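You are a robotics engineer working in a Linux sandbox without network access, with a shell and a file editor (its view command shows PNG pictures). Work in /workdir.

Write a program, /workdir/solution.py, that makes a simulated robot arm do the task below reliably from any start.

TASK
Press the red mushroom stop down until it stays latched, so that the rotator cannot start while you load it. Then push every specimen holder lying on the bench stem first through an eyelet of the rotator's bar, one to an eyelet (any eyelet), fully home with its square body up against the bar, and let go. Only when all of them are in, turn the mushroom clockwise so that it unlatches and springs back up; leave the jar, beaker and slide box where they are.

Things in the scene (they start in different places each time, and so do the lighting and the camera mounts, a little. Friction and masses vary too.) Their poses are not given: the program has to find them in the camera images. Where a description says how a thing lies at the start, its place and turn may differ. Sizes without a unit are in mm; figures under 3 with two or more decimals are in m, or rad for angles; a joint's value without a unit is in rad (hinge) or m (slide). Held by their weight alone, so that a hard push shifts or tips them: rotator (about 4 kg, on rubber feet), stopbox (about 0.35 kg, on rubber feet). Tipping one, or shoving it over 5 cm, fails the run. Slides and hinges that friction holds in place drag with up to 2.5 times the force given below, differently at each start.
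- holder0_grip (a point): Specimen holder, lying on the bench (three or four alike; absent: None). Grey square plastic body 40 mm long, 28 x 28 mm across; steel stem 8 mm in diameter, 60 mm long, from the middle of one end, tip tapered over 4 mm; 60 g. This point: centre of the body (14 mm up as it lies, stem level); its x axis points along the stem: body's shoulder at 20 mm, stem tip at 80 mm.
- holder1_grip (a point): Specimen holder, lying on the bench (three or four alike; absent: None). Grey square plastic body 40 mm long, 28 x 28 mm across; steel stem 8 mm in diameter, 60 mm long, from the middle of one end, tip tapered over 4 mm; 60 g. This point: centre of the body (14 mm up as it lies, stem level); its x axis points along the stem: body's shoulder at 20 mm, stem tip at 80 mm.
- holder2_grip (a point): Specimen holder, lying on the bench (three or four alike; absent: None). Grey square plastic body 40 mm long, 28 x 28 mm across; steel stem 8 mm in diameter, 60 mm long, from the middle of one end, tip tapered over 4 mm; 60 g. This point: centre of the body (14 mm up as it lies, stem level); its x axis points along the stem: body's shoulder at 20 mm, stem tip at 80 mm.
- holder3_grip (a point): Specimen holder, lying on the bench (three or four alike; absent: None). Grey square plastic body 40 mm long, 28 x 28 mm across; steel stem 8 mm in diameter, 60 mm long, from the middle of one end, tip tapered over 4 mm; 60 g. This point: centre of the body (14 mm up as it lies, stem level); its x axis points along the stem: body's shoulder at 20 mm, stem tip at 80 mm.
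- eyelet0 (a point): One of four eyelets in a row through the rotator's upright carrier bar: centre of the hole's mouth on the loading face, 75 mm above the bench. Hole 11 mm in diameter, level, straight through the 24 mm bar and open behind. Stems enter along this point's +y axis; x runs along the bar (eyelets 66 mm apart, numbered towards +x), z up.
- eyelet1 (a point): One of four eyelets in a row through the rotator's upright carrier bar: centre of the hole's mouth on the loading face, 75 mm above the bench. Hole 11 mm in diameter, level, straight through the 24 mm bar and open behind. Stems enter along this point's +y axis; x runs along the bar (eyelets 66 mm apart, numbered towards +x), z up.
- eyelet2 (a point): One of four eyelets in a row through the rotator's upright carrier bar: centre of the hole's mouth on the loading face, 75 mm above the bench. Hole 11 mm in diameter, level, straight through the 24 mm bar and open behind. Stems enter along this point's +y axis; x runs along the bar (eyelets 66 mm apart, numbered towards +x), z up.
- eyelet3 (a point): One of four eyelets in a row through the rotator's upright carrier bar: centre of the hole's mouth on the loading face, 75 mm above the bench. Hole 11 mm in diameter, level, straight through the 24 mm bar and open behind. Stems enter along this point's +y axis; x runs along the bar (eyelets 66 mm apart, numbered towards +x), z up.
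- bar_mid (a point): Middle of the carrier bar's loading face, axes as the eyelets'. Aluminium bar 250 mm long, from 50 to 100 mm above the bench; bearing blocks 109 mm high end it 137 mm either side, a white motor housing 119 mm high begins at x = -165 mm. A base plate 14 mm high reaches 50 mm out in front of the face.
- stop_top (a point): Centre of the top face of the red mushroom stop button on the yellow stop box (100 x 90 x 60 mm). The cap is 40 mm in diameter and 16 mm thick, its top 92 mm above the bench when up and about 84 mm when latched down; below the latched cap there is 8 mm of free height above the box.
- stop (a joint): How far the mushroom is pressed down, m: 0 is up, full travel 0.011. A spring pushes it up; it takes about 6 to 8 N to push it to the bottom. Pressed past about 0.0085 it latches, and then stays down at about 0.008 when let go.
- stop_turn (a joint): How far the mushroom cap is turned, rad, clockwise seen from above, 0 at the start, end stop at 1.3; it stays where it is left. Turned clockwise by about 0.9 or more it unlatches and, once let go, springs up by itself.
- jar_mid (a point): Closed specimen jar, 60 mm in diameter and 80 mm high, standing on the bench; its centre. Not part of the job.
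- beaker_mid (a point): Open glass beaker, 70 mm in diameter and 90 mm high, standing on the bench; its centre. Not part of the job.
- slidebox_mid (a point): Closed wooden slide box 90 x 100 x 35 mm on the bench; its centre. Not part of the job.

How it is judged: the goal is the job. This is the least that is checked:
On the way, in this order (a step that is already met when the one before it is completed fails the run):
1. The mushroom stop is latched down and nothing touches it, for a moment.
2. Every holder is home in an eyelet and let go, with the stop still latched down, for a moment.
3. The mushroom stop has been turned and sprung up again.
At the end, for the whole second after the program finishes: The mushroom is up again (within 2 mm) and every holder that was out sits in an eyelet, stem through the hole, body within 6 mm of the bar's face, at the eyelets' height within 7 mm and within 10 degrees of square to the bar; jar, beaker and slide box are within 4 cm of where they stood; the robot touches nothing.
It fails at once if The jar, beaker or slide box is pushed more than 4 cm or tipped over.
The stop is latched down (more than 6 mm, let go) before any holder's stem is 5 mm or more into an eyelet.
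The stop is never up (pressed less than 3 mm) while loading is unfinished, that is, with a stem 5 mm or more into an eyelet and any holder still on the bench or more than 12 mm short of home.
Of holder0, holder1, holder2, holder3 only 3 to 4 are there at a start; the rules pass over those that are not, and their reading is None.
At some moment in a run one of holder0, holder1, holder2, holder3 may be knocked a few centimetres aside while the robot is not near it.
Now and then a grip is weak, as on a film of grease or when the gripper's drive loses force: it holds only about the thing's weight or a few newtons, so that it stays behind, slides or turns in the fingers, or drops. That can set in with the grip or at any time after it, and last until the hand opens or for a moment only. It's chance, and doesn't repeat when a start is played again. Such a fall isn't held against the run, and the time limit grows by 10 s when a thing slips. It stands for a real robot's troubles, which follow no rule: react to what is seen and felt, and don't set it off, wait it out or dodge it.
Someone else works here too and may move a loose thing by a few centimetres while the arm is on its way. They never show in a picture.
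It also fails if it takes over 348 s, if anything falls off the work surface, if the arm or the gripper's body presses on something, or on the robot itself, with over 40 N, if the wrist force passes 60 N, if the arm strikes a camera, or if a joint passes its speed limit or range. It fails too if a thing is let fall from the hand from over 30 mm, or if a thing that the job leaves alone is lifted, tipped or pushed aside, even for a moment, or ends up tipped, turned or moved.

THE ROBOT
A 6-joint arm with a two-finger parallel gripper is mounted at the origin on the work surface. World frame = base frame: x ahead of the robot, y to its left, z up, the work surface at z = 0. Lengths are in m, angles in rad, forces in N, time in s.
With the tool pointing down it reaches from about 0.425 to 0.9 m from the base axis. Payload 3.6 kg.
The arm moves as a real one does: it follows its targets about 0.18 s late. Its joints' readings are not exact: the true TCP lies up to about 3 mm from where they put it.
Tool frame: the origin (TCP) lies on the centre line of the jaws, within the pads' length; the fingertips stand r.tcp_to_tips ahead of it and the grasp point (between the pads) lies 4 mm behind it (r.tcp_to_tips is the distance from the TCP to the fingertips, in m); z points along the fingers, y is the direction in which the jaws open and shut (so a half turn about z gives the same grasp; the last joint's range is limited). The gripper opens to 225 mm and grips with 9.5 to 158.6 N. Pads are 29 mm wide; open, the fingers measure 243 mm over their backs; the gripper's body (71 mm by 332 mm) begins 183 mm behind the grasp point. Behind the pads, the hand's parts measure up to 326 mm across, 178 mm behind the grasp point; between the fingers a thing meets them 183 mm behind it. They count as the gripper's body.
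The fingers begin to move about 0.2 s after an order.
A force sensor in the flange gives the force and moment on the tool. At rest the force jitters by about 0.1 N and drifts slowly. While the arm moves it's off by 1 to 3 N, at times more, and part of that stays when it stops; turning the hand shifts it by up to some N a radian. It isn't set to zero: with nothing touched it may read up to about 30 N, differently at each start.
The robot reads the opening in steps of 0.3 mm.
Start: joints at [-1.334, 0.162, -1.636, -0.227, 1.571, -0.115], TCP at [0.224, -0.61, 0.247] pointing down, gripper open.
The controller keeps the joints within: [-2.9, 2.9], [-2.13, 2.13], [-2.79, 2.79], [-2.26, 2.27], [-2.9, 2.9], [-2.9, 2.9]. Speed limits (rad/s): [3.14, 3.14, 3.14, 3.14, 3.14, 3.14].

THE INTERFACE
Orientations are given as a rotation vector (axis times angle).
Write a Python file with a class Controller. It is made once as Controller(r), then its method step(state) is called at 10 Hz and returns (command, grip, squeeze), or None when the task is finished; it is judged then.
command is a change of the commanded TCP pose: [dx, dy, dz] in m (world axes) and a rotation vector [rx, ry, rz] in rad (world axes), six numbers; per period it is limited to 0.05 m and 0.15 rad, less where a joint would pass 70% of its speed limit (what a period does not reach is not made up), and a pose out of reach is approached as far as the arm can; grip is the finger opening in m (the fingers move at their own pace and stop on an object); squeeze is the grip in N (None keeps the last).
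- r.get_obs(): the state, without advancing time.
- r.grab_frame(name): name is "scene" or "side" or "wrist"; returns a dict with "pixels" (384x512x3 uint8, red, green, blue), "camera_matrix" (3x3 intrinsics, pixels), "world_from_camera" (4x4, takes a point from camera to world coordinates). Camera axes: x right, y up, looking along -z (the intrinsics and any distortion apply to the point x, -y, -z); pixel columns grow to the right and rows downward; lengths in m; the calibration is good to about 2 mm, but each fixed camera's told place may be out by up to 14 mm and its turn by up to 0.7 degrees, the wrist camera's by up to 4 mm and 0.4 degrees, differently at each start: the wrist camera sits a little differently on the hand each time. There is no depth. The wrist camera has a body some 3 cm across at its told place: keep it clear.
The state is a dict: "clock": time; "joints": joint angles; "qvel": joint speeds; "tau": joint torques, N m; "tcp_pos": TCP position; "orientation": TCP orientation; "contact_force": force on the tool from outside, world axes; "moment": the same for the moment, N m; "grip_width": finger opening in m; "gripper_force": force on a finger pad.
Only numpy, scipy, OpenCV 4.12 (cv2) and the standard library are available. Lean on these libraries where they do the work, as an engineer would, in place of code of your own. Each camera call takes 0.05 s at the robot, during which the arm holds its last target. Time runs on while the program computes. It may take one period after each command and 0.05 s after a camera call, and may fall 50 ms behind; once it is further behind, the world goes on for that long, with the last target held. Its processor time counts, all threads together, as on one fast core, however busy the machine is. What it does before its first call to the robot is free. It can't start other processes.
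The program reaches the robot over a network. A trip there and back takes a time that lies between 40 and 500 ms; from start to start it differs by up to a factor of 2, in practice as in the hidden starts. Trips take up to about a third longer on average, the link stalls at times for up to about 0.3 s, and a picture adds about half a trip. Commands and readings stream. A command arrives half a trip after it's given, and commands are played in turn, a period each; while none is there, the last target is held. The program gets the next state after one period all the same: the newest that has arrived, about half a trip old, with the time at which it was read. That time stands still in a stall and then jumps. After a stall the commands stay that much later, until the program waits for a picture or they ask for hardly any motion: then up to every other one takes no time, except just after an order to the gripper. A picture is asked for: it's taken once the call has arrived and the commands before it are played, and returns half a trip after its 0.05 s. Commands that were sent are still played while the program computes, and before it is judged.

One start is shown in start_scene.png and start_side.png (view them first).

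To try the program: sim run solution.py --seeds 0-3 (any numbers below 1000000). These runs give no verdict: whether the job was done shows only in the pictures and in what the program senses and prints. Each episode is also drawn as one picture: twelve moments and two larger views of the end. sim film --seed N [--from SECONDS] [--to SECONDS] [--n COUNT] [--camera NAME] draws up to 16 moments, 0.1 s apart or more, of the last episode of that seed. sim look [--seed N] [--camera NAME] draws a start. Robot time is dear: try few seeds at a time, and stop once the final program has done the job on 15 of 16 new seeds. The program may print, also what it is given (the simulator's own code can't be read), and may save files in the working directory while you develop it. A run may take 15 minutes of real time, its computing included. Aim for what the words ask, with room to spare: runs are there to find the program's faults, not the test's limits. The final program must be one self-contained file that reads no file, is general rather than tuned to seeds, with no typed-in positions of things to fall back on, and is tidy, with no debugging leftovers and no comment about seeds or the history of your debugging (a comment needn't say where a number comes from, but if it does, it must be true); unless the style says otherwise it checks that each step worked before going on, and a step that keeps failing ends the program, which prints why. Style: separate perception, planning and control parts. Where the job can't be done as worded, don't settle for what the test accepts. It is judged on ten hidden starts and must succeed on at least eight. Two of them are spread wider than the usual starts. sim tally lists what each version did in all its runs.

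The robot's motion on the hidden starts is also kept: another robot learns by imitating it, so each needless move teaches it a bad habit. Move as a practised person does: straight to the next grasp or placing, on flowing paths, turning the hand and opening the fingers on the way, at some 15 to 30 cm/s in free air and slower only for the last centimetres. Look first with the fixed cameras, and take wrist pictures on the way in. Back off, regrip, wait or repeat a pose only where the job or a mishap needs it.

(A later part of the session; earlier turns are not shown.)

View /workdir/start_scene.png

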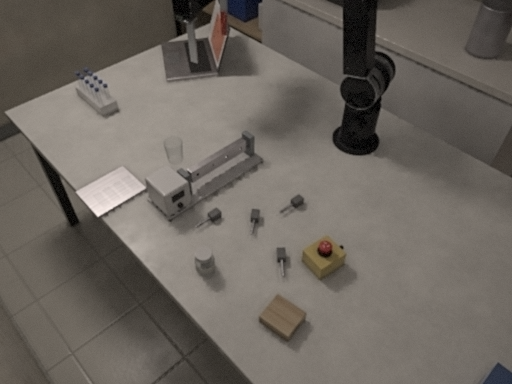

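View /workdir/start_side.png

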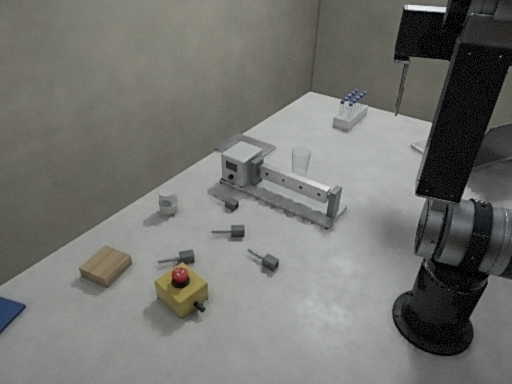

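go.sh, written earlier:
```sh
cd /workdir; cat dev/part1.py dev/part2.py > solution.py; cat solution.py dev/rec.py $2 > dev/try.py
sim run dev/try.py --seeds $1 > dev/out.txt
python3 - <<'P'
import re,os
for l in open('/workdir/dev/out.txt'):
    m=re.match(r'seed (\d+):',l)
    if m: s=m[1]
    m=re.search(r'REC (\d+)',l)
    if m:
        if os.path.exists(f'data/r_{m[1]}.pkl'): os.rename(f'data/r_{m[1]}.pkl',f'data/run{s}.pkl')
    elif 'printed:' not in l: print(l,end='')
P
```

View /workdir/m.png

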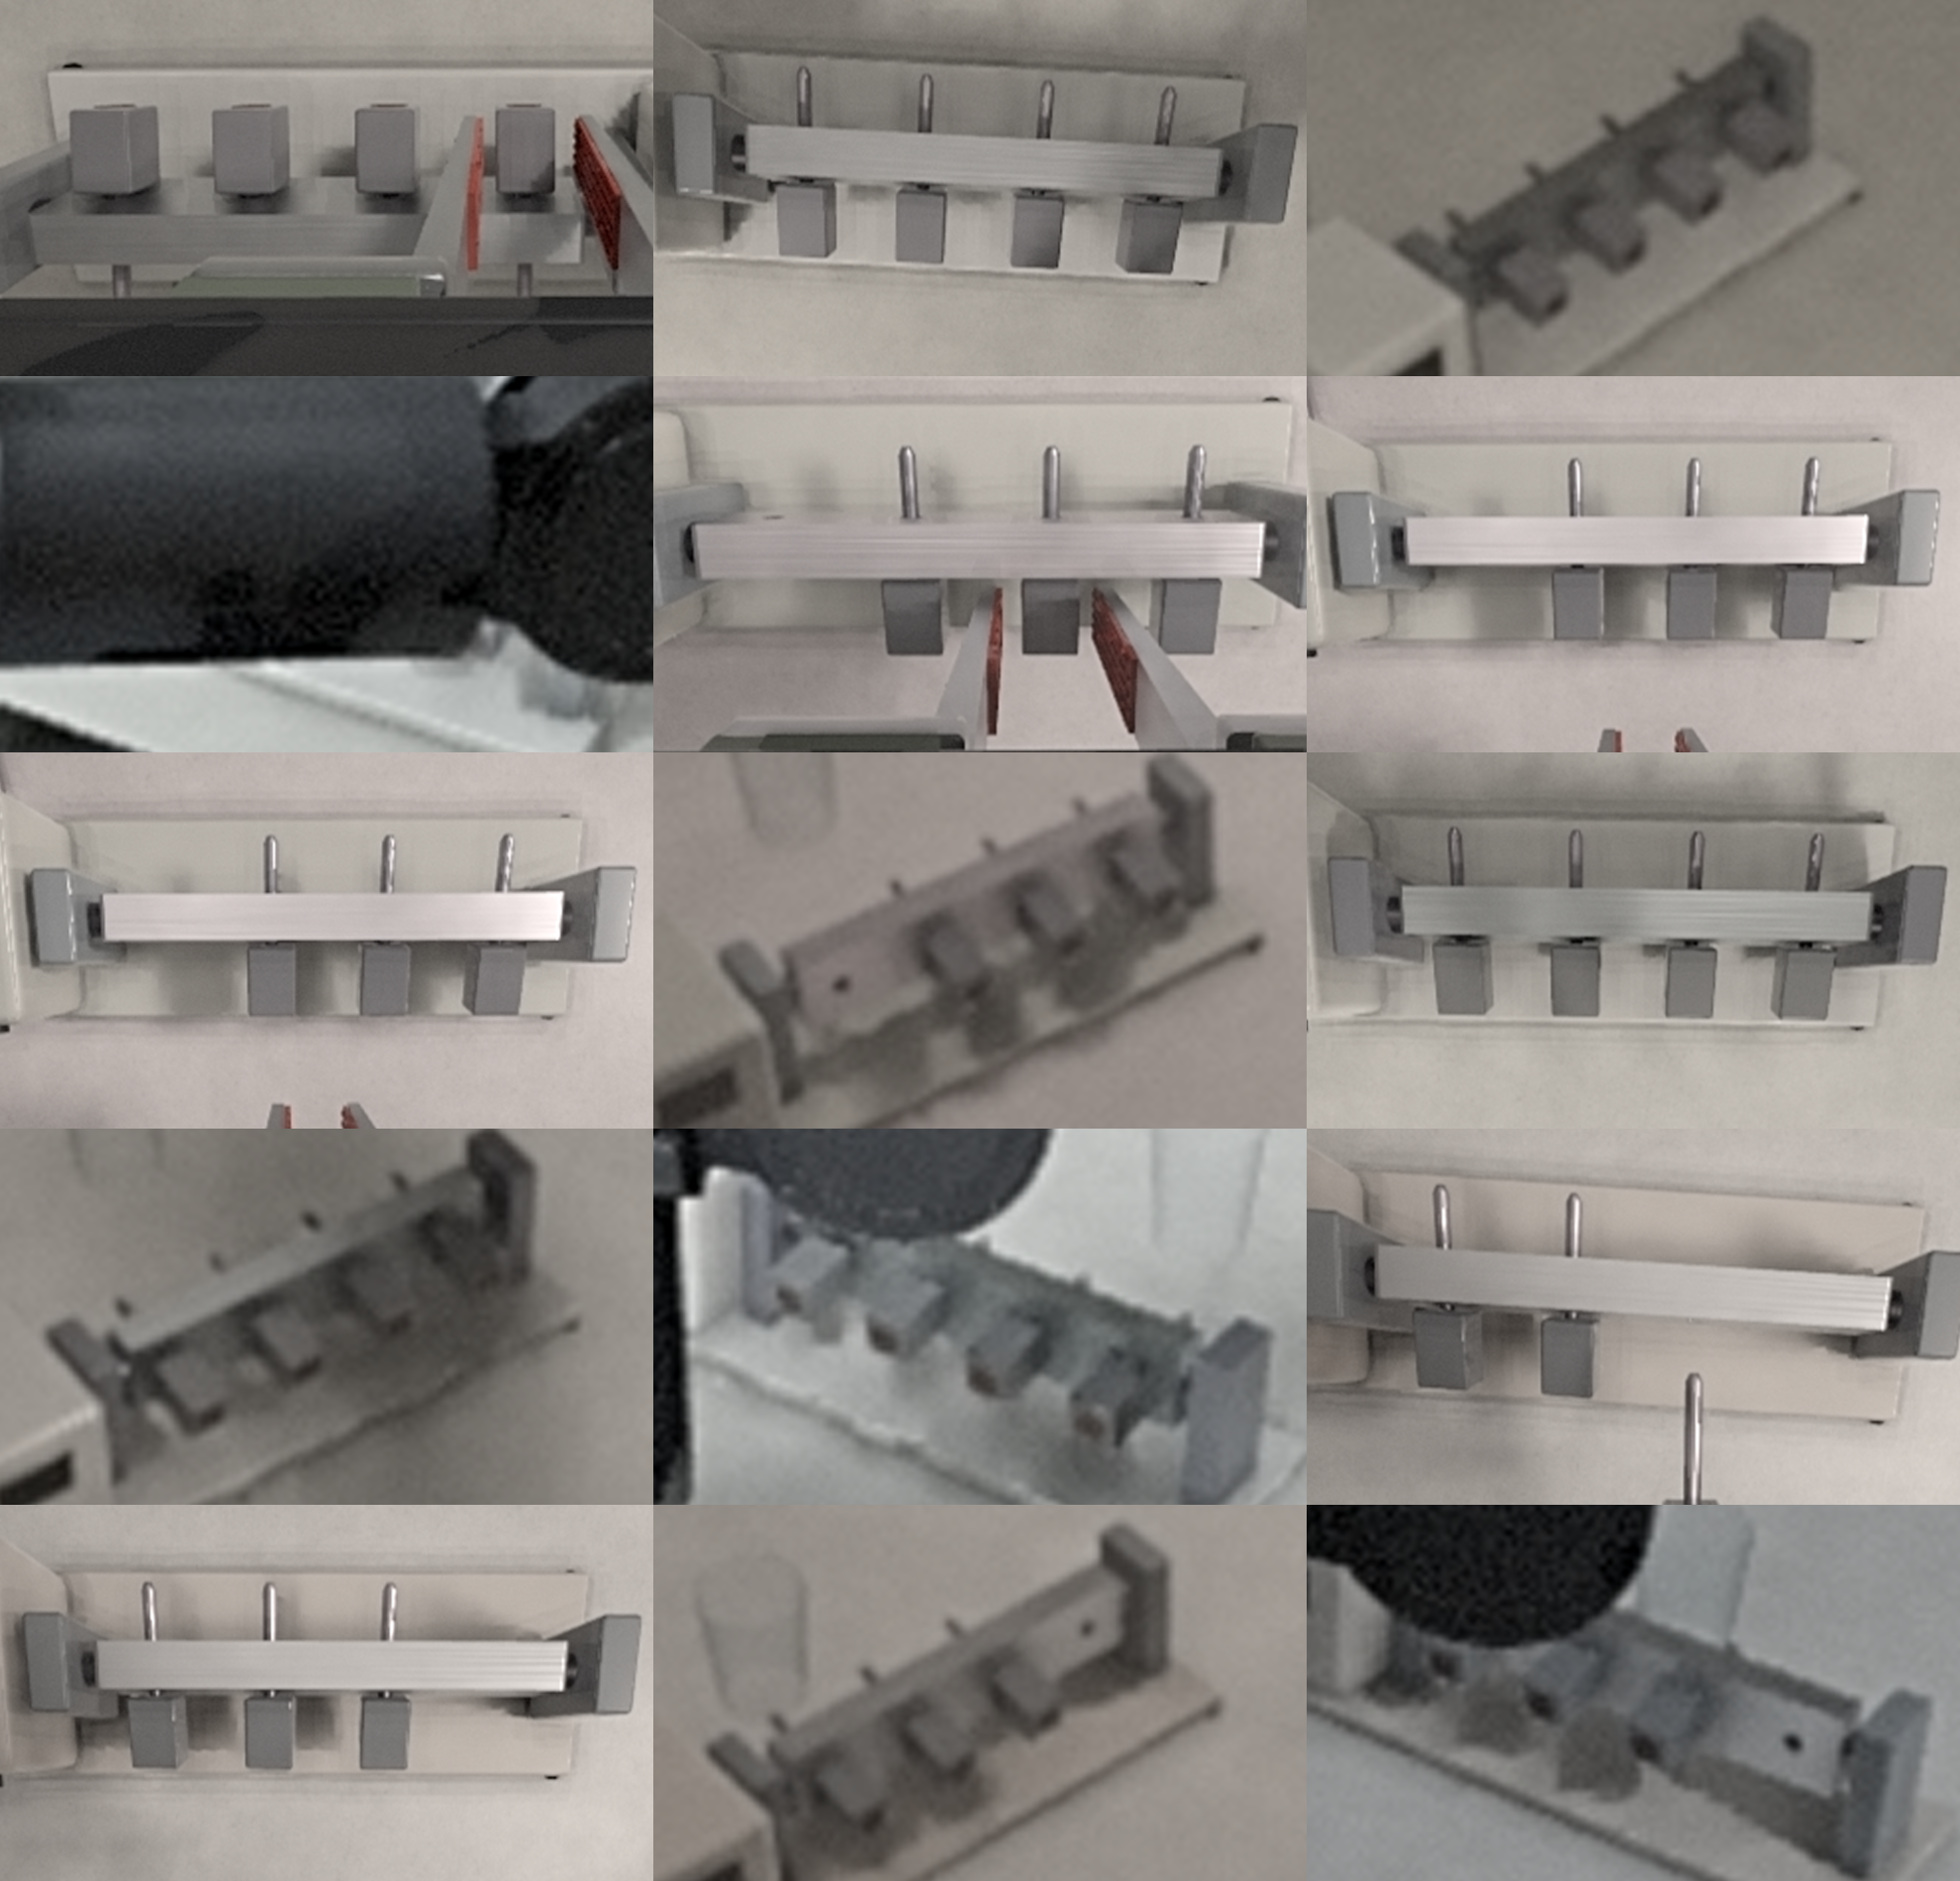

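```bash
cd /workdir && cat -n dev/part1.py | sed -n 1,420p
```

```bash
cd /workdir && cat -n dev/part1.py | sed -n 420,900p
```

```bash
cd /workdir && cat -n dev/part2.py | sed -n 1,340p
```

```bash
cd /workdir && cat -n dev/part2.py | sed -n 340,900p; cat dev/go.sh dev/rec.py dev/util.py; sim tally
```

```text
     1	"""Latch the stop, load every specimen holder into the rotator, release the stop.
     2	
     3	Perception  fits edge models of the things to the pictures.
     4	Planning    chooses grasps and eyelets and turns waypoints into smooth, timed paths.
     5	Control     streams the paths, watches force and grip, and checks every step of the job.
     6	
     7	The hand always points down, so a pose of the hand or of a thing is (x, y, z, yaw).
     8	"""
     9	from dataclasses import dataclass, replace
    10	from functools import cached_property
    11	from itertools import product
    12	
    13	import cv2
    14	import numpy as np
    15	from scipy.ndimage import gaussian_filter1d, maximum_filter
    16	from scipy.optimize import least_squares, linear_sum_assignment
    17	from scipy.spatial.transform import Rotation
    18	
    19	cv2.setNumThreads(1)
    20	
    21	MM = 1e-3
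    22	UP = np.array([0, 0, 1, 0])
    23	
    24	# A holder, about the centre of its body, stem along x.
    25	BODY = np.array([[-20, -14, -14], [20, 14, 14]]) * MM
    26	SHOULDER, BODY_HALF = 20 * MM, 14 * MM
    27	STEM_RADIUS, STEM_TIP = 4 * MM, 80 * MM
    28	STEM = np.array([[SHOULDER, -STEM_RADIUS, -STEM_RADIUS], [STEM_TIP, STEM_RADIUS, STEM_RADIUS]])
    29	
    30	# The rotator, about the point of the bench under the middle of the bar's loading face.
    31	EYELET_X, EYELET_Z = np.array([-99, -33, 33, 99]) * MM, 75 * MM
    32	SAG = 0.12  # rad: the slope of a holder, once let go, in the play of its eyelet
    33	BAR = np.array([[-124.5, 0, 50], [124.5, 24, 100]]) * MM
    34	BEARINGS = np.array([[[138.8, -12, 14], [158, 36, 109]], [[-158, -12, 14], [-138.8, 36, 109]]]) * MM
    35	HOUSING = np.array([[-260, -45, 14], [-164.5, 71, 119]]) * MM
    36	PLATE = np.array([[-263.5, -50, 13], [169, 78.5, 14]]) * MM
    37	
    38	# The stop, about the point of the bench under the cap.
    39	STOP_BOX = np.array([[-50, -45, 3], [50, 45, 60]]) * MM
    40	CAP_RADIUS, CAP_UP, CAP_LATCHED, CAP_TRAVEL = 20 * MM, 92 * MM, 84 * MM, 11 * MM
    41	CAP_DOME = 6 * MM  # from the cap's top down to the rim that a camera above it sees
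    42	COLLAR_RADIUS = 22.8 * MM  # the black ring on the box under the cap
    43	
    44	# The robot.
    45	PAD_HALF, FINGER_THICKNESS = 14.5 * MM, 10 * MM
    46	REACH = (0.425, 0.9)
    47	ARM_OFFSET = 0.075              # of the arm's plane from the base axis
    48	WRIST_FROM_TCP = (-0.241, 0.1)  # in that plane: outward, and up less the shoulder's height
    49	ELBOW_FOLDED = 0.162            # least distance from the shoulder to the wrist
    50	
    51	
    52	class Failure(Exception):
    53	    """A step of the job that cannot be made to work."""
    54	
    55	
    56	def wrap(angle):
    57	    return (angle + np.pi) % (2 * np.pi) - np.pi
    58	
    59	
    60	def turn(yaw):
    61	    c, s = np.cos(yaw), np.sin(yaw)
    62	    return np.array([[c, -s, 0], [s, c, 0], [0, 0, 1]])
    63	
    64	
    65	def to_world(pose, points):
    66	    return np.asarray(points) @ turn(pose[3]).T + pose[:3]
    67	
    68	
    69	def to_local(pose, points):
    70	    return (np.asarray(points) - pose[:3]) @ turn(pose[3])
    71	
    72	
    73	def shifted(pose, x=0.0, y=0.0, z=0.0, yaw=0.0):
    74	    """A pose given relative to another."""
    75	    return np.append(to_world(pose, [x, y, z]), pose[3] + yaw)
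    76	
    77	
    78	def at_height(pose, height):
    79	    return pose + UP * (height - pose[2])
    80	
    81	
    82	def apart(a, b):
    83	    """Level distance between two points or poses."""
    84	    return np.hypot(a[0] - b[0], a[1] - b[1])
    85	
    86	
    87	def rigid(rotvec, shift):
    88	    matrix = np.eye(4)
    89	    matrix[:3, :3] = Rotation.from_rotvec(rotvec).as_matrix()
    90	    matrix[:3, 3] = shift
    91	    return matrix
    92	
    93	
    94	def transform(matrix, points):
    95	    return np.asarray(points) @ matrix[:3, :3].T + matrix[:3, 3]
    96	
    97	
    98	def pose_of(matrix):
    99	    return np.append(matrix[:3, 3], np.arctan2(matrix[1, 0], matrix[0, 0]))
   100	
   101	
   102	def unit(vectors):
   103	    return vectors / (np.linalg.norm(vectors, axis=-1, keepdims=True) + 1e-12)
   104	
   105	
   106	def corners(box):
   107	    return np.array(list(product(*zip(*box))))
   108	
   109	
   110	def seat_pose(rotator, eyelet):
   111	    """The pose of a holder that is fully home in an eyelet."""
   112	    return shifted(at_height(rotator, 0), EYELET_X[eyelet], -SHOULDER, EYELET_Z, np.pi / 2)
   113	
   114	
   115	def in_workspace(point):
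   116	    return point[0] > 0.1 and REACH[0] - 0.12 < np.hypot(*point[:2]) < REACH[1] + 0.02
   117	
   118	
   119	# ======================================================================================
   120	# Perception: pictures and edge fitting
   121	# ======================================================================================
   122	
   123	def sample(image, uv):
   124	    """Bilinear samples of an image at an array of pixel positions."""
   125	    flat = np.ascontiguousarray(uv, np.float32).reshape(len(uv), -1, 2)
   126	    values = cv2.remap(image, flat, None, cv2.INTER_LINEAR, borderMode=cv2.BORDER_REPLICATE)
   127	    return values.reshape(uv.shape[:-1] + image.shape[2:])
   128	
   129	
   130	def square(width):
   131	    return np.ones((round(width) | 1,) * 2, np.uint8)
   132	
   133	
   134	def peaks_of(response, spacing, least):
   135	    """Pixel positions of an image's local maxima, strongest first."""
   136	    rows, columns = np.nonzero((response == cv2.dilate(response, square(spacing))) & (response > least))
   137	    return np.column_stack([columns, rows])[np.argsort(-response[rows, columns])].astype(float)
   138	
   139	
   140	class View:
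   141	    """A picture with its camera; `clear` is 0 where something known hides the scene."""
   142	
   143	    def __init__(self, pixels, intrinsics, world_from_camera, hand=None):
   144	        self.rgb = pixels.astype(np.float32)
   145	        self.focal, self.centre = np.diag(intrinsics)[:2], intrinsics[:2, 2]
   146	        self.hand = hand
   147	        self.place(world_from_camera)
   148	        self.clear = np.zeros(pixels.shape[:2], np.float32)
   149	        self.clear[3:-3, 3:-3] = 1
   150	        self.fields = {}
   151	
   152	    def place(self, world_from_camera):
   153	        self.matrix = world_from_camera
   154	        self.axes, self.eye = world_from_camera[:3, :3] * [1, -1, -1], world_from_camera[:3, 3]
   155	
   156	    def project(self, points):
   157	        local = (points - self.eye) @ self.axes
   158	        return local[..., :2] / np.maximum(local[..., 2:], 0.01) * self.focal + self.centre
   159	
   160	    def on_plane(self, uv, height):
   161	        ray = self.axes @ np.append((uv - self.centre) / self.focal, 1)
   162	        return self.eye + ray * (height - self.eye[2]) / ray[2]
   163	
   164	    def pixel_size(self, point):
   165	        return (point - self.eye) @ self.axes[:, 2] / self.focal[0]
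   166	
   167	    def hide(self, points):
   168	        hull = cv2.convexHull(np.round(self.project(points)).astype(np.int32))
   169	        cv2.fillConvexPoly(self.clear, hull, 0)
   170	        self.fields.clear()
   171	
   172	    def sees(self, uv):
   173	        return sample(self.clear, uv) > 0.99
   174	
   175	    @cached_property
   176	    def grey(self):
   177	        return cv2.cvtColor(self.rgb, cv2.COLOR_RGB2GRAY)
   178	
   179	    @cached_property
   180	    def green(self):
   181	        """High on yellow, low on red and on black."""
   182	        return 150 * np.log(self.rgb[..., 1] + 40)
   183	
   184	    @cached_property
   185	    def shade(self):
   186	        """Log brightness, in which an edge is as strong in shadow as in light."""
   187	        return 150 * np.log(self.grey + 10)
   188	
   189	    @cached_property
   190	    def tint(self):
   191	        """How much bluer than the bench a pixel is. Shadows hardly show in it."""
   192	        r, g, b = cv2.split(np.log(cv2.GaussianBlur(self.rgb, (0, 0), 0.6) + 5))
   193	        tint = 1500 * (b - (r + g) / 2)
   194	        return tint - np.median(tint[150:270:4, 100:400:4])
   195	
   196	    @cached_property
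   197	    def blue(self):
   198	        """Steel, aluminium and the holders' plastic, which are bluer than the bench."""
   199	        return np.maximum(self.tint, -5)
   200	
   201	    @cached_property
   202	    def red(self):
   203	        """Positive on red; about zero on grey and on wood, negative on yellow."""
   204	        r, g, b = cv2.split(self.rgb)
   205	        return 255 * (r - 2 * g + b) / (r + 20)
   206	
   207	    @cached_property
   208	    def warm(self):
   209	        """Large on red and on yellow, about zero on grey."""
   210	        r, _, b = cv2.split(self.rgb)
   211	        return 255 * (r - b) / (r + 20)
   212	
   213	    def edge_field(self, layer, blur):
   214	        """The saturated gradient of a layer (two channels) and the `clear` mask."""
   215	        if (layer, blur) not in self.fields:
   216	            smooth = cv2.GaussianBlur(getattr(self, layer), (0, 0), blur) * float(np.hypot(1, blur) / 32)
   217	            gx, gy = cv2.Scharr(smooth, -1, 1, 0), cv2.Scharr(smooth, -1, 0, 1)
   218	            size = cv2.magnitude(gx, gy) + 6
   219	            self.fields[layer, blur] = cv2.merge([gx / size, gy / size, self.clear])
   220	        return self.fields[layer, blur]
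   221	
   222	
   223	@dataclass
   224	class Cue:
   225	    """Edges to look for in one layer of a view. A model maps a camera position to its cues."""
   226	    layer: str
   227	    edges: np.ndarray     # (pieces, 3, 3): the ends of each piece, and a point on its inner side
   228	    polarity: np.ndarray  # 1 where the layer is higher outside, -1 where lower, 0 where unknown
   229	
   230	
   231	def line_edges(start, end, inside, piece):
   232	    count = max(1, round(np.linalg.norm(np.subtract(end, start)) / piece))
   233	    knots = np.linspace(start, end, count + 1)
   234	    return np.stack([knots[:-1], knots[1:], np.tile(inside, (count, 1))], axis=1)
   235	
   236	
   237	class Boxes:
   238	    """The edges of a thing made of boxes, each given as (bounds, piece length, polarity)."""
   239	
   240	    def __init__(self, *boxes):
   241	        self.bounds = np.array([bounds for bounds, _, _ in boxes])
   242	        edges, faces, polarity = [], [], []
   243	        for bounds, piece, sign in boxes:
   244	            for (a, b), i, j in product(((0, 1), (1, 2), (2, 0)), (0, 1), (0, 1)):
   245	                ends = bounds + [[2 * MM], [-2 * MM]]
   246	                ends[:, a], ends[:, b] = bounds[i, a], bounds[j, b]
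   247	                for edge in line_edges(*ends, bounds.mean(axis=0), piece):
   248	                    edges.append(edge)
   249	                    faces.append([np.eye(3)[a] * (2 * i - 1), np.eye(3)[b] * (2 * j - 1)])
   250	                    polarity.append(sign)
   251	        self.edges, self.faces, self.polarity = map(np.array, (edges, faces, polarity))
   252	        self.middles = self.edges[:, :2].mean(axis=1)
   253	
   254	    def cue(self, layer, eye):
   255	        """The pieces visible from `eye`; along creases their polarity is unknown."""
   256	        ray = unit(eye - self.middles) + 1e-9
   257	        facing = np.sum(np.einsum("pfk,pk->pf", self.faces, ray) > 0, axis=1)
   258	        keep = facing > 0
   259	        if len(self.bounds) > 1:
   260	            crossings = (self.bounds[:, :, None] - self.middles) / ray
   261	            enter, leave = crossings.min(axis=1).max(axis=2), crossings.max(axis=1).min(axis=2)
   262	            keep &= np.all(leave < np.maximum(enter, 0) + MM, axis=0)
   263	        return Cue(layer, self.edges[keep], np.where(facing == 1, self.polarity, 0)[keep])
   264	
   265	
   266	def top_edges(box, piece):
   267	    """The rim of a box's top face."""
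   268	    edges = Boxes((box, piece, 0)).edges
   269	    edges = edges[np.all(edges[:, :2, 2] == box[1, 2], axis=1)]
   270	    edges[:, 2, 2] = box[1, 2]
   271	    return edges
   272	
   273	
   274	def midpoints_and_normals(uv):
   275	    """Midpoints and outward normals of projected pieces."""
   276	    middle = (uv[:, 0] + uv[:, 1]) / 2
   277	    normal = unit(uv[:, 1] - uv[:, 0])[:, ::-1] * [1, -1]
   278	    outward = np.sum(normal * (middle - uv[:, 2]), axis=1, keepdims=True)
   279	    return middle, normal * np.where(outward < 0, -1, 1)
   280	
   281	
   282	def level_grid(span, step):
   283	    ticks = np.arange(-round(span / step), round(span / step) + 1) * step
   284	    return np.array(list(product(ticks, ticks, [0])))
   285	
   286	
   287	def match_cue(view, cue, pose, shifts, blur):
   288	    """How well a cue matches (1 at best) with its thing at `pose`, moved by each of `shifts`."""
   289	    edges = to_world(pose, cue.edges)
   290	    middle, normal = midpoints_and_normals(view.project(edges))
   291	    moved = view.project(edges[:, :2].mean(axis=1) + np.eye(4, 3)[:, None] * MM)
   292	    motion = (moved[:3] - moved[3]) / MM
   293	    seen = sample(view.edge_field(cue.layer, blur), middle + np.tensordot(shifts, motion, 1))
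   294	    nx, ny = normal.astype(np.float32).T
   295	    across = seen[..., 0] * nx + seen[..., 1] * ny
   296	    askew = np.abs(seen[..., 0] * ny - seen[..., 1] * nx)
   297	    sign = np.float32(cue.polarity)
   298	    match = np.where(sign == 0, np.abs(across), np.maximum(across * sign, -0.2)) - askew
   299	    return (match * seen[..., 2]).sum(axis=1) / np.maximum(seen[..., 2].sum(axis=1), 0.7 * len(edges))
   300	
   301	
   302	def line_grid(direction, low, high):
   303	    return np.arange(low, high, MM)[:, None] * direction
   304	
   305	
   306	def search_pose(view, model, guess, shifts, turns=(0,)):
   307	    """Try a model on a grid of shifts and turns about a guess; returns the best and its score."""
   308	    step = np.linalg.norm(shifts[1] - shifts[0])
   309	    blur = max(0.5, round(step / view.pixel_size(guess[:3])) / 2)
   310	    best, best_score = guess, -np.inf
   311	    for angle in turns:
   312	        pose = guess + [0, 0, 0, angle]
   313	        cues = model(to_local(pose, view.eye))
   314	        score = np.mean([match_cue(view, cue, pose, shifts, blur) for cue in cues], axis=0)
   315	        if score.max() > best_score:
   316	            best, best_score = pose + np.append(shifts[score.argmax()], 0), score.max()
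   317	    return best, best_score
   318	
   319	
   320	def measure_edges(view, cue, uv, reach):
   321	    """Find each projected piece within `reach` pixels: its point, its normal and a weight."""
   322	    middle, normal = midpoints_and_normals(uv)
   323	    offsets = np.arange(-reach - 1.5, reach + 1.51, 0.125)
   324	    along = np.linspace(uv[:, 0], uv[:, 1], 7, axis=1)
   325	    strips = along[:, :, None] + offsets[:, None] * normal[:, None, None]
   326	    profiles = sample(getattr(view, cue.layer), strips).mean(axis=1)
   327	    slope = 8 * gaussian_filter1d(profiles, 4.5, order=1, mode="nearest")
   328	    sign = np.broadcast_to(cue.polarity, len(uv))[:, None]
   329	    slope = np.where(sign == 0, np.abs(slope), np.maximum(slope * sign, 0))
   330	    peaks = np.where(slope == maximum_filter(slope, (1, 9)), slope, 0) * (np.abs(offsets) <= reach)
   331	    best = np.argmax(peaks * np.exp(-0.5 * (offsets / reach) ** 2), axis=1)
   332	    weight = np.clip((peaks[np.arange(len(uv)), best] - 1.5) / 8, 0, 1)
   333	    return middle + offsets[best, None] * normal, normal, weight * view.sees(along).all(axis=1)
   334	
   335	
   336	def fit_edges(view, cues, place, start, spread, reaches):
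   337	    """Fit the parameters of `place` (parameters, model points -> world points) to a view.
   338	
   339	    `spread` is how far each parameter may plausibly lie from `start`. Returns the
   340	    parameters and the share of the visible edges that the picture bears out.
   341	    """
   342	    start, spread = np.asarray(start, float), np.asarray(spread, float)
   343	    ends = np.concatenate([cue.edges[:, :2] for cue in cues])
   344	    scaled = np.zeros(len(start))
   345	    for reach in reaches:
   346	        found = [measure_edges(view, cue, view.project(place(start + scaled * spread, cue.edges)), reach)
   347	                 for cue in cues]
   348	        point, normal, weight = map(np.concatenate, zip(*found))
   349	
   350	        def misses(trial):
   351	            middle = view.project(place(start + trial * spread, ends)).mean(axis=1)
   352	            return np.sum((middle - point) * normal, axis=1)
   353	
   354	        def residuals(trial):
   355	            miss = misses(trial) / (0.3 * reach)
   356	            return np.append(np.sign(miss) * np.sqrt(weight * np.log1p(miss ** 2)), trial)
   357	
   358	        scaled = least_squares(residuals, scaled, method="lm", xtol=1e-3, ftol=1e-4).x
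   359	    fitted = start + scaled * spread
   360	    visible = view.sees(view.project(place(fitted, ends))).all(axis=1).sum()
   361	    return fitted, np.sum(weight * (np.abs(misses(scaled)) < 1.2)) / max(visible, 0.3 * len(ends))
   362	
   363	
   364	def refine_pose(view, model, guess, spread, reaches=(3, 1.5)):
   365	    return fit_edges(view, model(to_local(guess, view.eye)), to_world, guess, spread, reaches)
   366	
   367	
   368	# ======================================================================================
   369	# Perception: the things
   370	# ======================================================================================
   371	
   372	ROTATOR_BOXES = Boxes((BAR, 12 * MM, 0), (BEARINGS[0], 7 * MM, 1), (BEARINGS[1], 7 * MM, 1),
   373	                      (HOUSING, 40 * MM, 0), (PLATE, 40 * MM, 0))
   374	BAR_OUTLINE = Boxes((BAR, 25 * MM, -1))
   375	STOP_OUTLINE = Boxes((STOP_BOX, 10 * MM, -1))
   376	BODY_AS_SEEN = np.array([[-18.4, -13.8, -13.8], [19.5, 13.8, 13.8]]) * MM
   377	BODY_OUTLINE = Boxes((BODY_AS_SEEN, 6 * MM, 1))
   378	BODY_TOP = top_edges(BODY_AS_SEEN, 6 * MM)
   379	STEM_AXIS = line_edges([SHOULDER + 3 * MM, 0, 0], [STEM_TIP - 4 * MM, 0, 0], [0, 0, 0], 4.5 * MM)
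   380	STEM_END = line_edges([79.5 * MM, -1.5 * MM, 0], [79.5 * MM, 1.5 * MM, 0], [0, 0, 0], MM)
   381	STEM_SHEEN = 3 * MM  # half the stem's blue width: its flanks mirror the bench
   382	HOLDER_SCORE, SURE_SCORE = 0.2, 0.29  # in a wrist view: the least for a holder, and beyond doubt
   383	CIRCLE = np.array([turn(angle)[:, 0] for angle in np.linspace(0, 2 * np.pi, 37)])
   384	RING = np.stack([CIRCLE[:-1], CIRCLE[1:], 0 * CIRCLE[1:]], axis=1)
   385	
   386	
   387	def rotator_model(eye):
   388	    return [ROTATOR_BOXES.cue("shade", eye)]
   389	
   390	
   391	def rotator_crosswise_model(eye):
   392	    """Only the edges that tell where the rotator is along its bar."""
   393	    cue = ROTATOR_BOXES.cue("shade", eye)
   394	    crosswise = cue.edges[:, 0, 1] != cue.edges[:, 1, 1]
   395	    return [Cue("shade", cue.edges[crosswise], cue.polarity[crosswise])]
   396	
   397	
   398	def rotator_close_model(eye):
   399	    return [ROTATOR_BOXES.cue("grey", eye), BAR_OUTLINE.cue("blue", eye)]
   400	
   401	
   402	def stop_box_model(eye):
   403	    return [STOP_OUTLINE.cue("warm", eye)]
   404	
   405	
   406	def stem_sides(eye, radius):
   407	    side = radius * unit(np.array([0, -eye[2], eye[1]])) * [[1], [1], [0]]
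   408	    behind_body = SHOULDER - BODY_HALF * eye[0] / np.abs(eye[1:]).max()
   409	    axis = STEM_AXIS[STEM_AXIS[:, 0, 0] > behind_body]
   410	    return np.concatenate([axis + side, axis - side])
   411	
   412	
   413	def holder_edge_model(eye):
   414	    return body_model(eye) + [Cue("blue", np.concatenate([BODY_TOP, stem_sides(eye, STEM_SHEEN)]), -1)]
   415	
   416	
   417	def holder_model(eye):
   418	    """Adds the streaks that light draws along the stem: inexact, but they show where it points."""
   419	    streaks = np.concatenate([stem_sides(eye, radius)[::2] for radius in (1.5 * MM, 3.5 * MM)])
   420	    return holder_edge_model(eye) + [Cue("shade", streaks, 0), Cue("shade", BODY_TOP, 0)]
```

```text
   420	    return holder_edge_model(eye) + [Cue("shade", streaks, 0), Cue("shade", BODY_TOP, 0)]
   421	
   422	
   423	def body_model(eye):
   424	    return [BODY_OUTLINE.cue("shade", eye)]
   425	
   426	
   427	def far_holder_model(eye):
   428	    """From afar the stem is a thin line, mostly darker than the bench."""
   429	    body, stem = BODY_OUTLINE.cue("shade", eye), stem_sides(eye, STEM_RADIUS)[::2]
   430	    return [Cue("shade", np.concatenate([body.edges, stem]), np.append(body.polarity, np.ones(len(stem)))),
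   431	            Cue("blue", np.concatenate([BODY_TOP[::2], stem]), -1)]
   432	
   433	
   434	def spot_rotator(view):
   435	    """Find the rotator in a fixed view by its row of dark eyelets; returns pose and score."""
   436	    smooth = cv2.GaussianBlur(view.shade, (0, 0), 1.0)
   437	    xx, xy, yy = (cv2.Sobel(smooth, cv2.CV_32F, 2 - n, n) for n in range(3))
   438	    dots = np.maximum((xx + yy) / 2 - np.hypot((xx - yy) / 2, xy), 0)
   439	    points = [view.on_plane(uv, EYELET_Z) for uv in peaks_of(dots, 5, 6)]
   440	    points = np.array([point for point in points if in_workspace(point)][:120]).reshape(-1, 3)
   441	    gaps = np.linalg.norm(points[:, None] - points, axis=2)
   442	    guesses = []
   443	    for first, last in ((0, 3), (0, 2), (1, 3)):
   444	        for i, j in np.argwhere(np.abs(gaps / (EYELET_X[last] - EYELET_X[first]) - 1) < 0.07):
   445	            along = unit(points[j] - points[i])
   446	            middle = (points[i] + points[j] - along * (EYELET_X[first] + EYELET_X[last])) / 2
   447	            pose = np.array([*middle[:2], 0, np.arctan2(along[1], along[0])])
   448	            if to_local(pose, view.eye)[1] < 0:
   449	                guesses.append(pose)
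   450	    near_dot = np.minimum(cv2.dilate(dots, square(3)), 22)
   451	    row = np.array([[x, 0, EYELET_Z] for x in np.linspace(EYELET_X[0], EYELET_X[-1], 7)])
   452	
   453	    def dotted(pose):
   454	        values = sample(near_dot, view.project(to_world(pose, row)))
   455	        return values[::2].sum() - values[1::2].sum()
   456	
   457	    found = [search_pose(view, rotator_model, pose, level_grid(6 * MM, 2 * MM), np.linspace(-0.03, 0.03, 5))
   458	             for pose in sorted(guesses, key=dotted)[-6:]]
   459	    return max(found, key=lambda result: result[1], default=(None, 0.0))
   460	
   461	
   462	def measure_rotator(view, guess):
   463	    """The rotator's pose in a wrist view, and the edges' support, from a guess good to 6 mm."""
   464	    pose, _ = search_pose(view, rotator_model, guess, level_grid(6 * MM, 1.5 * MM), (-0.015, 0, 0.015))
   465	    return refine_pose(view, rotator_close_model, pose, [5 * MM, 5 * MM, 3 * MM, 0.03], (3, 2, 1.5))
   466	
   467	
   468	def find_rotator(view, guess):
   469	    """The same from a guess good to some centimetres."""
   470	    pose, _ = search_pose(view, rotator_model, guess, level_grid(48 * MM, 3 * MM), np.linspace(-0.1, 0.1, 11))
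   471	    pose, _ = measure_rotator(view, pose)
   472	    pose, _ = search_pose(view, rotator_crosswise_model, at_height(pose, 0),
   473	                          line_grid(turn(pose[3])[:, 0], -50 * MM, 50 * MM))
   474	    return measure_rotator(view, pose)
   475	
   476	
   477	def distinct(found):
   478	    """Of (pose, score) pairs, best first, those that don't lie on top of a better one."""
   479	    kept = []
   480	    for pose, score in sorted(found, key=lambda result: -result[1]):
   481	        if all(apart(pose, other) > 2 * BODY_HALF for other, _ in kept):
   482	            kept.append((pose, score))
   483	    return kept
   484	
   485	
   486	def spot_holders(view, model, wanted, most):
   487	    """Holders at the places that `wanted` accepts: a list of (pose, score), best first."""
   488	    body = 2 * BODY_HALF / view.pixel_size(view.on_plane(view.centre, BODY_HALF))
   489	    dark = cv2.morphologyEx(cv2.blur(view.shade, (3, 3)), cv2.MORPH_BLACKHAT, square(3 * body))
   490	    tint = cv2.blur(view.tint, (3, 3))
   491	    muted = cv2.dilate(tint, square(body)) < 250
   492	    likely = np.sqrt(np.clip(dark, 0, 90) * np.clip(tint + 8, 0, 60)) * muted * view.clear
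   493	    peaks = peaks_of(cv2.GaussianBlur(likely, (0, 0), 0.3 * body), body, 10)
   494	    places = [view.on_plane(uv, 1.7 * BODY_HALF) for uv in peaks]
   495	    found = []
   496	    for x, y, _ in [place for place in places if wanted(place)][:most]:
   497	        pose, _ = search_pose(view, model, np.array([x, y, BODY_HALF, 0]), level_grid(15 * MM, 3 * MM),
   498	                              np.linspace(-np.pi, np.pi, 40, endpoint=False))
   499	        found.append(search_pose(view, model, pose, level_grid(3 * MM, MM), np.linspace(-0.09, 0.09, 7)))
   500	    return distinct(found)
   501	
   502	
   503	def holders_in_fixed_views(views, wanted):
   504	    """Poses of the holders that the fixed views agree on, most convincing first."""
   505	    found = []
   506	    for view in views:
   507	        for pose, score in spot_holders(view, far_holder_model, wanted, 6):
   508	            if score > 0.1:
   509	                score += sum(max(0, search_pose(other, far_holder_model, pose, level_grid(10 * MM, 2 * MM),
   510	                                                (-0.08, 0, 0.08))[1]) for other in views if other is not view)
   511	                found.append((pose, score))
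   512	    return [pose for pose, score in distinct(found) if score > 0.16 + 0.05 * len(views)]
   513	
   514	
   515	def measure_holder(view, guess, span, least=HOLDER_SCORE):
   516	    """A holder's exact pose in a wrist view, within `span` of a guess; or None."""
   517	    pose, _ = search_pose(view, holder_model, guess, level_grid(span, 3 * MM), np.linspace(-0.3, 0.3, 7))
   518	    pose, score = search_pose(view, holder_model, pose, level_grid(3 * MM, MM), np.linspace(-0.06, 0.06, 5))
   519	    if score < least:
   520	        return None
   521	    return refine_pose(view, holder_edge_model, pose, [3 * MM, 3 * MM, 0.1 * MM, 0.05], (2, 1.5))[0]
   522	
   523	
   524	def held_ends_model(eye):
   525	    body = BODY_OUTLINE.cue("shade", eye)
   526	    ends = body.edges[(body.edges[:, 0, 1] != body.edges[:, 1, 1]) & (body.polarity != 0)]
   527	    return [Cue("shade", np.concatenate([ends * [1, 0.8, 1]] + [STEM_END] * int(eye[0] > 0)), 1)]
   528	
   529	
   530	def measure_slip(view, expected):
   531	    """How far a held holder is off its expected pose (x, y, z, yaw, droop), and the support."""
   532	    def place(slip, points):
   533	        drooped = points @ Rotation.from_rotvec([0, slip[4], 0]).as_matrix().T
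   534	        return to_world(shifted(expected, *slip[:4]), drooped)
   535	
   536	    slid, _ = search_pose(view, held_ends_model, expected, line_grid(turn(expected[3])[:, 0], -25 * MM, 12 * MM))
   537	    eye = to_local(expected, view.eye)
   538	    cues = held_ends_model(eye) + [Cue("shade", stem_sides(eye, STEM_RADIUS)[::2], 1)]
   539	    return fit_edges(view, cues, place, [to_local(expected, slid[:3])[0], 0, 0, 0, 0],
   540	                     [4 * MM, MM, MM, 0.01, 0.1], (4, 2.5, 1.5))
   541	
   542	
   543	def seated_model(eye):
   544	    """A holder's body as it sags in an eyelet, about the level pose in which it was let go."""
   545	    sagging = rigid([0, -SAG, 0], [-3 * MM, 0, -4 * MM])
   546	    body = BODY_OUTLINE.cue("shade", transform(np.linalg.inv(sagging), eye))
   547	    return [Cue("shade", transform(sagging, body.edges), body.polarity)]
   548	
   549	
   550	def measure_shortfall(view, seat):
   551	    """How far short of its `seat` pose a holder sits in an eyelet, and the score for that."""
   552	    pose, score = search_pose(view, seated_model, seat, line_grid(turn(seat[3])[:, 0], -50 * MM, 7 * MM))
   553	    return -to_local(seat, pose[:3])[0], score
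   554	
   555	
   556	def holders_in_line(view, rotator, eyelets):
   557	    """The eyelets whose holders a fixed view shows to be as far in as the others."""
   558	    rotator, _ = search_pose(view, rotator_model, rotator, level_grid(6 * MM, MM))
   559	    found = {eyelet: measure_shortfall(view, seat_pose(rotator, eyelet)) for eyelet in eyelets}
   560	    seen = {eyelet: shortfall for eyelet, (shortfall, score) in found.items() if score > 0.12}
   561	    usual = min(np.median(list(seen.values()) or 0), 3 * MM)
   562	    return {eyelet for eyelet, shortfall in seen.items() if shortfall < usual + 4.5 * MM}
   563	
   564	
   565	def spot_cap(view):
   566	    """The middle of the mushroom cap, a red spot of the right size amid yellow; or None."""
   567	    red = (cv2.blur(view.red, (3, 3)) * view.clear > 45).astype(np.uint8)
   568	    count, _, stats, centres = cv2.connectedComponentsWithStats(
   569	        cv2.morphologyEx(red, cv2.MORPH_CLOSE, square(5)))
   570	    ring = (38 * CIRCLE - [0, 0, 25]) * MM
   571	    best, best_score = None, 0.25
   572	    for label in range(1, count):
   573	        point = view.on_plane(centres[label], CAP_UP - CAP_DOME / 2)
   574	        size = stats[label, cv2.CC_STAT_AREA] * view.pixel_size(point) ** 2 / (np.pi * CAP_RADIUS ** 2)
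   575	        if in_workspace(point) and 0.2 < size < 2:
   576	            score = np.mean(sample(view.tint, view.project(point + ring)) < -150)
   577	            if score > best_score:
   578	                best, best_score = point, score
   579	    return best
   580	
   581	
   582	def measure_stop(view):
   583	    """The stop in a wrist view: its pose, and the cap's height by its parallax; or None."""
   584	    cap = spot_cap(view)
   585	    if cap is None:
   586	        return None
   587	    box, _ = search_pose(view, stop_box_model, np.array([*cap[:2], 0, 0]), level_grid(9 * MM, 3 * MM),
   588	                         np.linspace(0, np.pi, 36, endpoint=False))
   589	    box, _ = refine_pose(view, stop_box_model, box, [5 * MM, 5 * MM, MM, 0.1], (5, 2.5))
   590	    nearness = RING[:, :2].mean(axis=1) @ unit((view.eye - cap) * [1, 1, 0])
   591	    collar, rim = RING[nearness > 0.1] * COLLAR_RADIUS, RING[nearness < -0.75] * CAP_RADIUS + [0, 0, 1]
   592	
   593	    def place(stop, points):
   594	        height = np.where(points[..., 2:] > 0, stop[2] - CAP_DOME, STOP_BOX[1, 2] + MM)
   595	        return np.concatenate([points[..., :2] + stop[:2], height], axis=-1)
   596	
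   597	    (x, y, top), support = fit_edges(view, [Cue("green", np.concatenate([collar, rim]), 1)], place,
   598	                                     cap, [4 * MM, 4 * MM, 15 * MM], (5, 2.5, 1.5))
   599	    return (np.array([x, y, 0, box[3]]), top) if support > 0.5 else None
   600	
   601	
   602	HAND_PARTS = [np.array(points) * MM for points in (
   603	    [[x, y, z] for x in (-17, 17) for y, z in ((-2, -10), (11, -10), (0, 180), (19, 180))],
   604	    corners([[-40, 1, 176], [33, 52, 190]]))]
   605	HAND_BODY = corners([[-40, -166, 185], [29.5, 166, 260]]) * MM
   606	
   607	
   608	class Cameras:
   609	    """Takes pictures and corrects what the cameras tell about themselves."""
   610	
   611	    FIXED = ("scene", "side")
   612	    WRIST_FOCAL_SCALE = 0.99  # the wrist camera's focal length over the one it tells
   613	
   614	    def __init__(self, robot):
   615	        self.robot = robot
   616	        self.corrections = {"scene": np.eye(4), "side": np.eye(4), "wrist": np.eye(4)}
   617	        self.fixed_shift = np.zeros(3)  # brings the fixed cameras into line with the wrist camera
   618	        self.camera_from_tool = np.eye(4)
   619	
   620	    def view_of(self, name, frame, hand=None):
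   621	        scale = self.WRIST_FOCAL_SCALE if name == "wrist" else 1
   622	        return View(frame["pixels"], frame["camera_matrix"] * [scale, scale, 1],
   623	                    frame["world_from_camera"] @ self.corrections[name], hand)
   624	
   625	    def fixed(self, names=FIXED):
   626	        views = [self.view_of(name, self.robot.grab_frame(name)) for name in names]
   627	        for view in views:
   628	            view.place(rigid([0, 0, 0], self.fixed_shift) @ view.matrix)
   629	        return views
   630	
   631	    def wrist(self):
   632	        """A wrist view with the hand's pose at that moment, and the hand masked out."""
   633	        frame = self.robot.grab_frame("wrist")
   634	        view = self.view_of("wrist", frame, pose_of(frame["world_from_camera"] @ self.camera_from_tool))
   635	        half_open = [0, self.robot.get_obs()["grip_width"] / 2, 0]
   636	        for part, side in product(HAND_PARTS, (-1, 1)):
   637	            view.hide(to_world(view.hand, (part + half_open) * [1, side, 1]))
   638	        view.hide(to_world(view.hand, HAND_BODY))
   639	        return view
   640	
   641	    def calibrate_wrist(self):
   642	        """Find how the wrist camera sits from the open pads' edges. The arm must be at rest."""
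   643	        frame, state = self.robot.grab_frame("wrist"), self.robot.get_obs()
   644	        told = frame["world_from_camera"]
   645	        self.camera_from_tool = np.linalg.inv(told) @ rigid(state["orientation"], state["tcp_pos"])
   646	        tips, edges = self.robot.tcp_to_tips, []
   647	        for y in np.array([-1, 1]) * (state["grip_width"] / 2 + 1.1 * MM):
   648	            inside = [0, y, -30 * MM]
   649	            edges += [line_edges([-11 * MM, y, tips], [11 * MM, y, tips], inside, 4 * MM),
   650	                      line_edges([-13.9 * MM, y, 4 * MM], [-13.9 * MM, y, -86 * MM], inside, 10 * MM)]
   651	
   652	        def place(error, points):
   653	            return transform(told @ rigid(error[3:], error[:3]) @ self.camera_from_tool, points)
   654	
   655	        error, support = fit_edges(self.view_of("wrist", frame), [Cue("grey", np.concatenate(edges), 1)],
   656	                                   place, np.zeros(6), [5 * MM] * 3 + [0.003] * 3, (9, 3, 1.5))
   657	        if support < 0.4:
   658	            raise Failure("the finger pads cannot be made out in the wrist picture")
   659	        self.corrections["wrist"] = np.linalg.inv(rigid(error[3:], error[:3]))
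   660	
   661	    def register(self, name, view, seen, actual):
   662	        """Move a fixed camera so that the points it has `seen` come to lie at their `actual` places."""
   663	        uv, told = view.project(seen), view.matrix
   664	
   665	        def residuals(error):
   666	            self.corrections[name] = rigid(error[3:] * 0.007, error[:3] * 8 * MM)
   667	            view.place(told @ self.corrections[name])
   668	            return np.append(view.project(actual) - uv, error)
   669	
   670	        residuals(least_squares(residuals, np.zeros(6)).x)
   671
```

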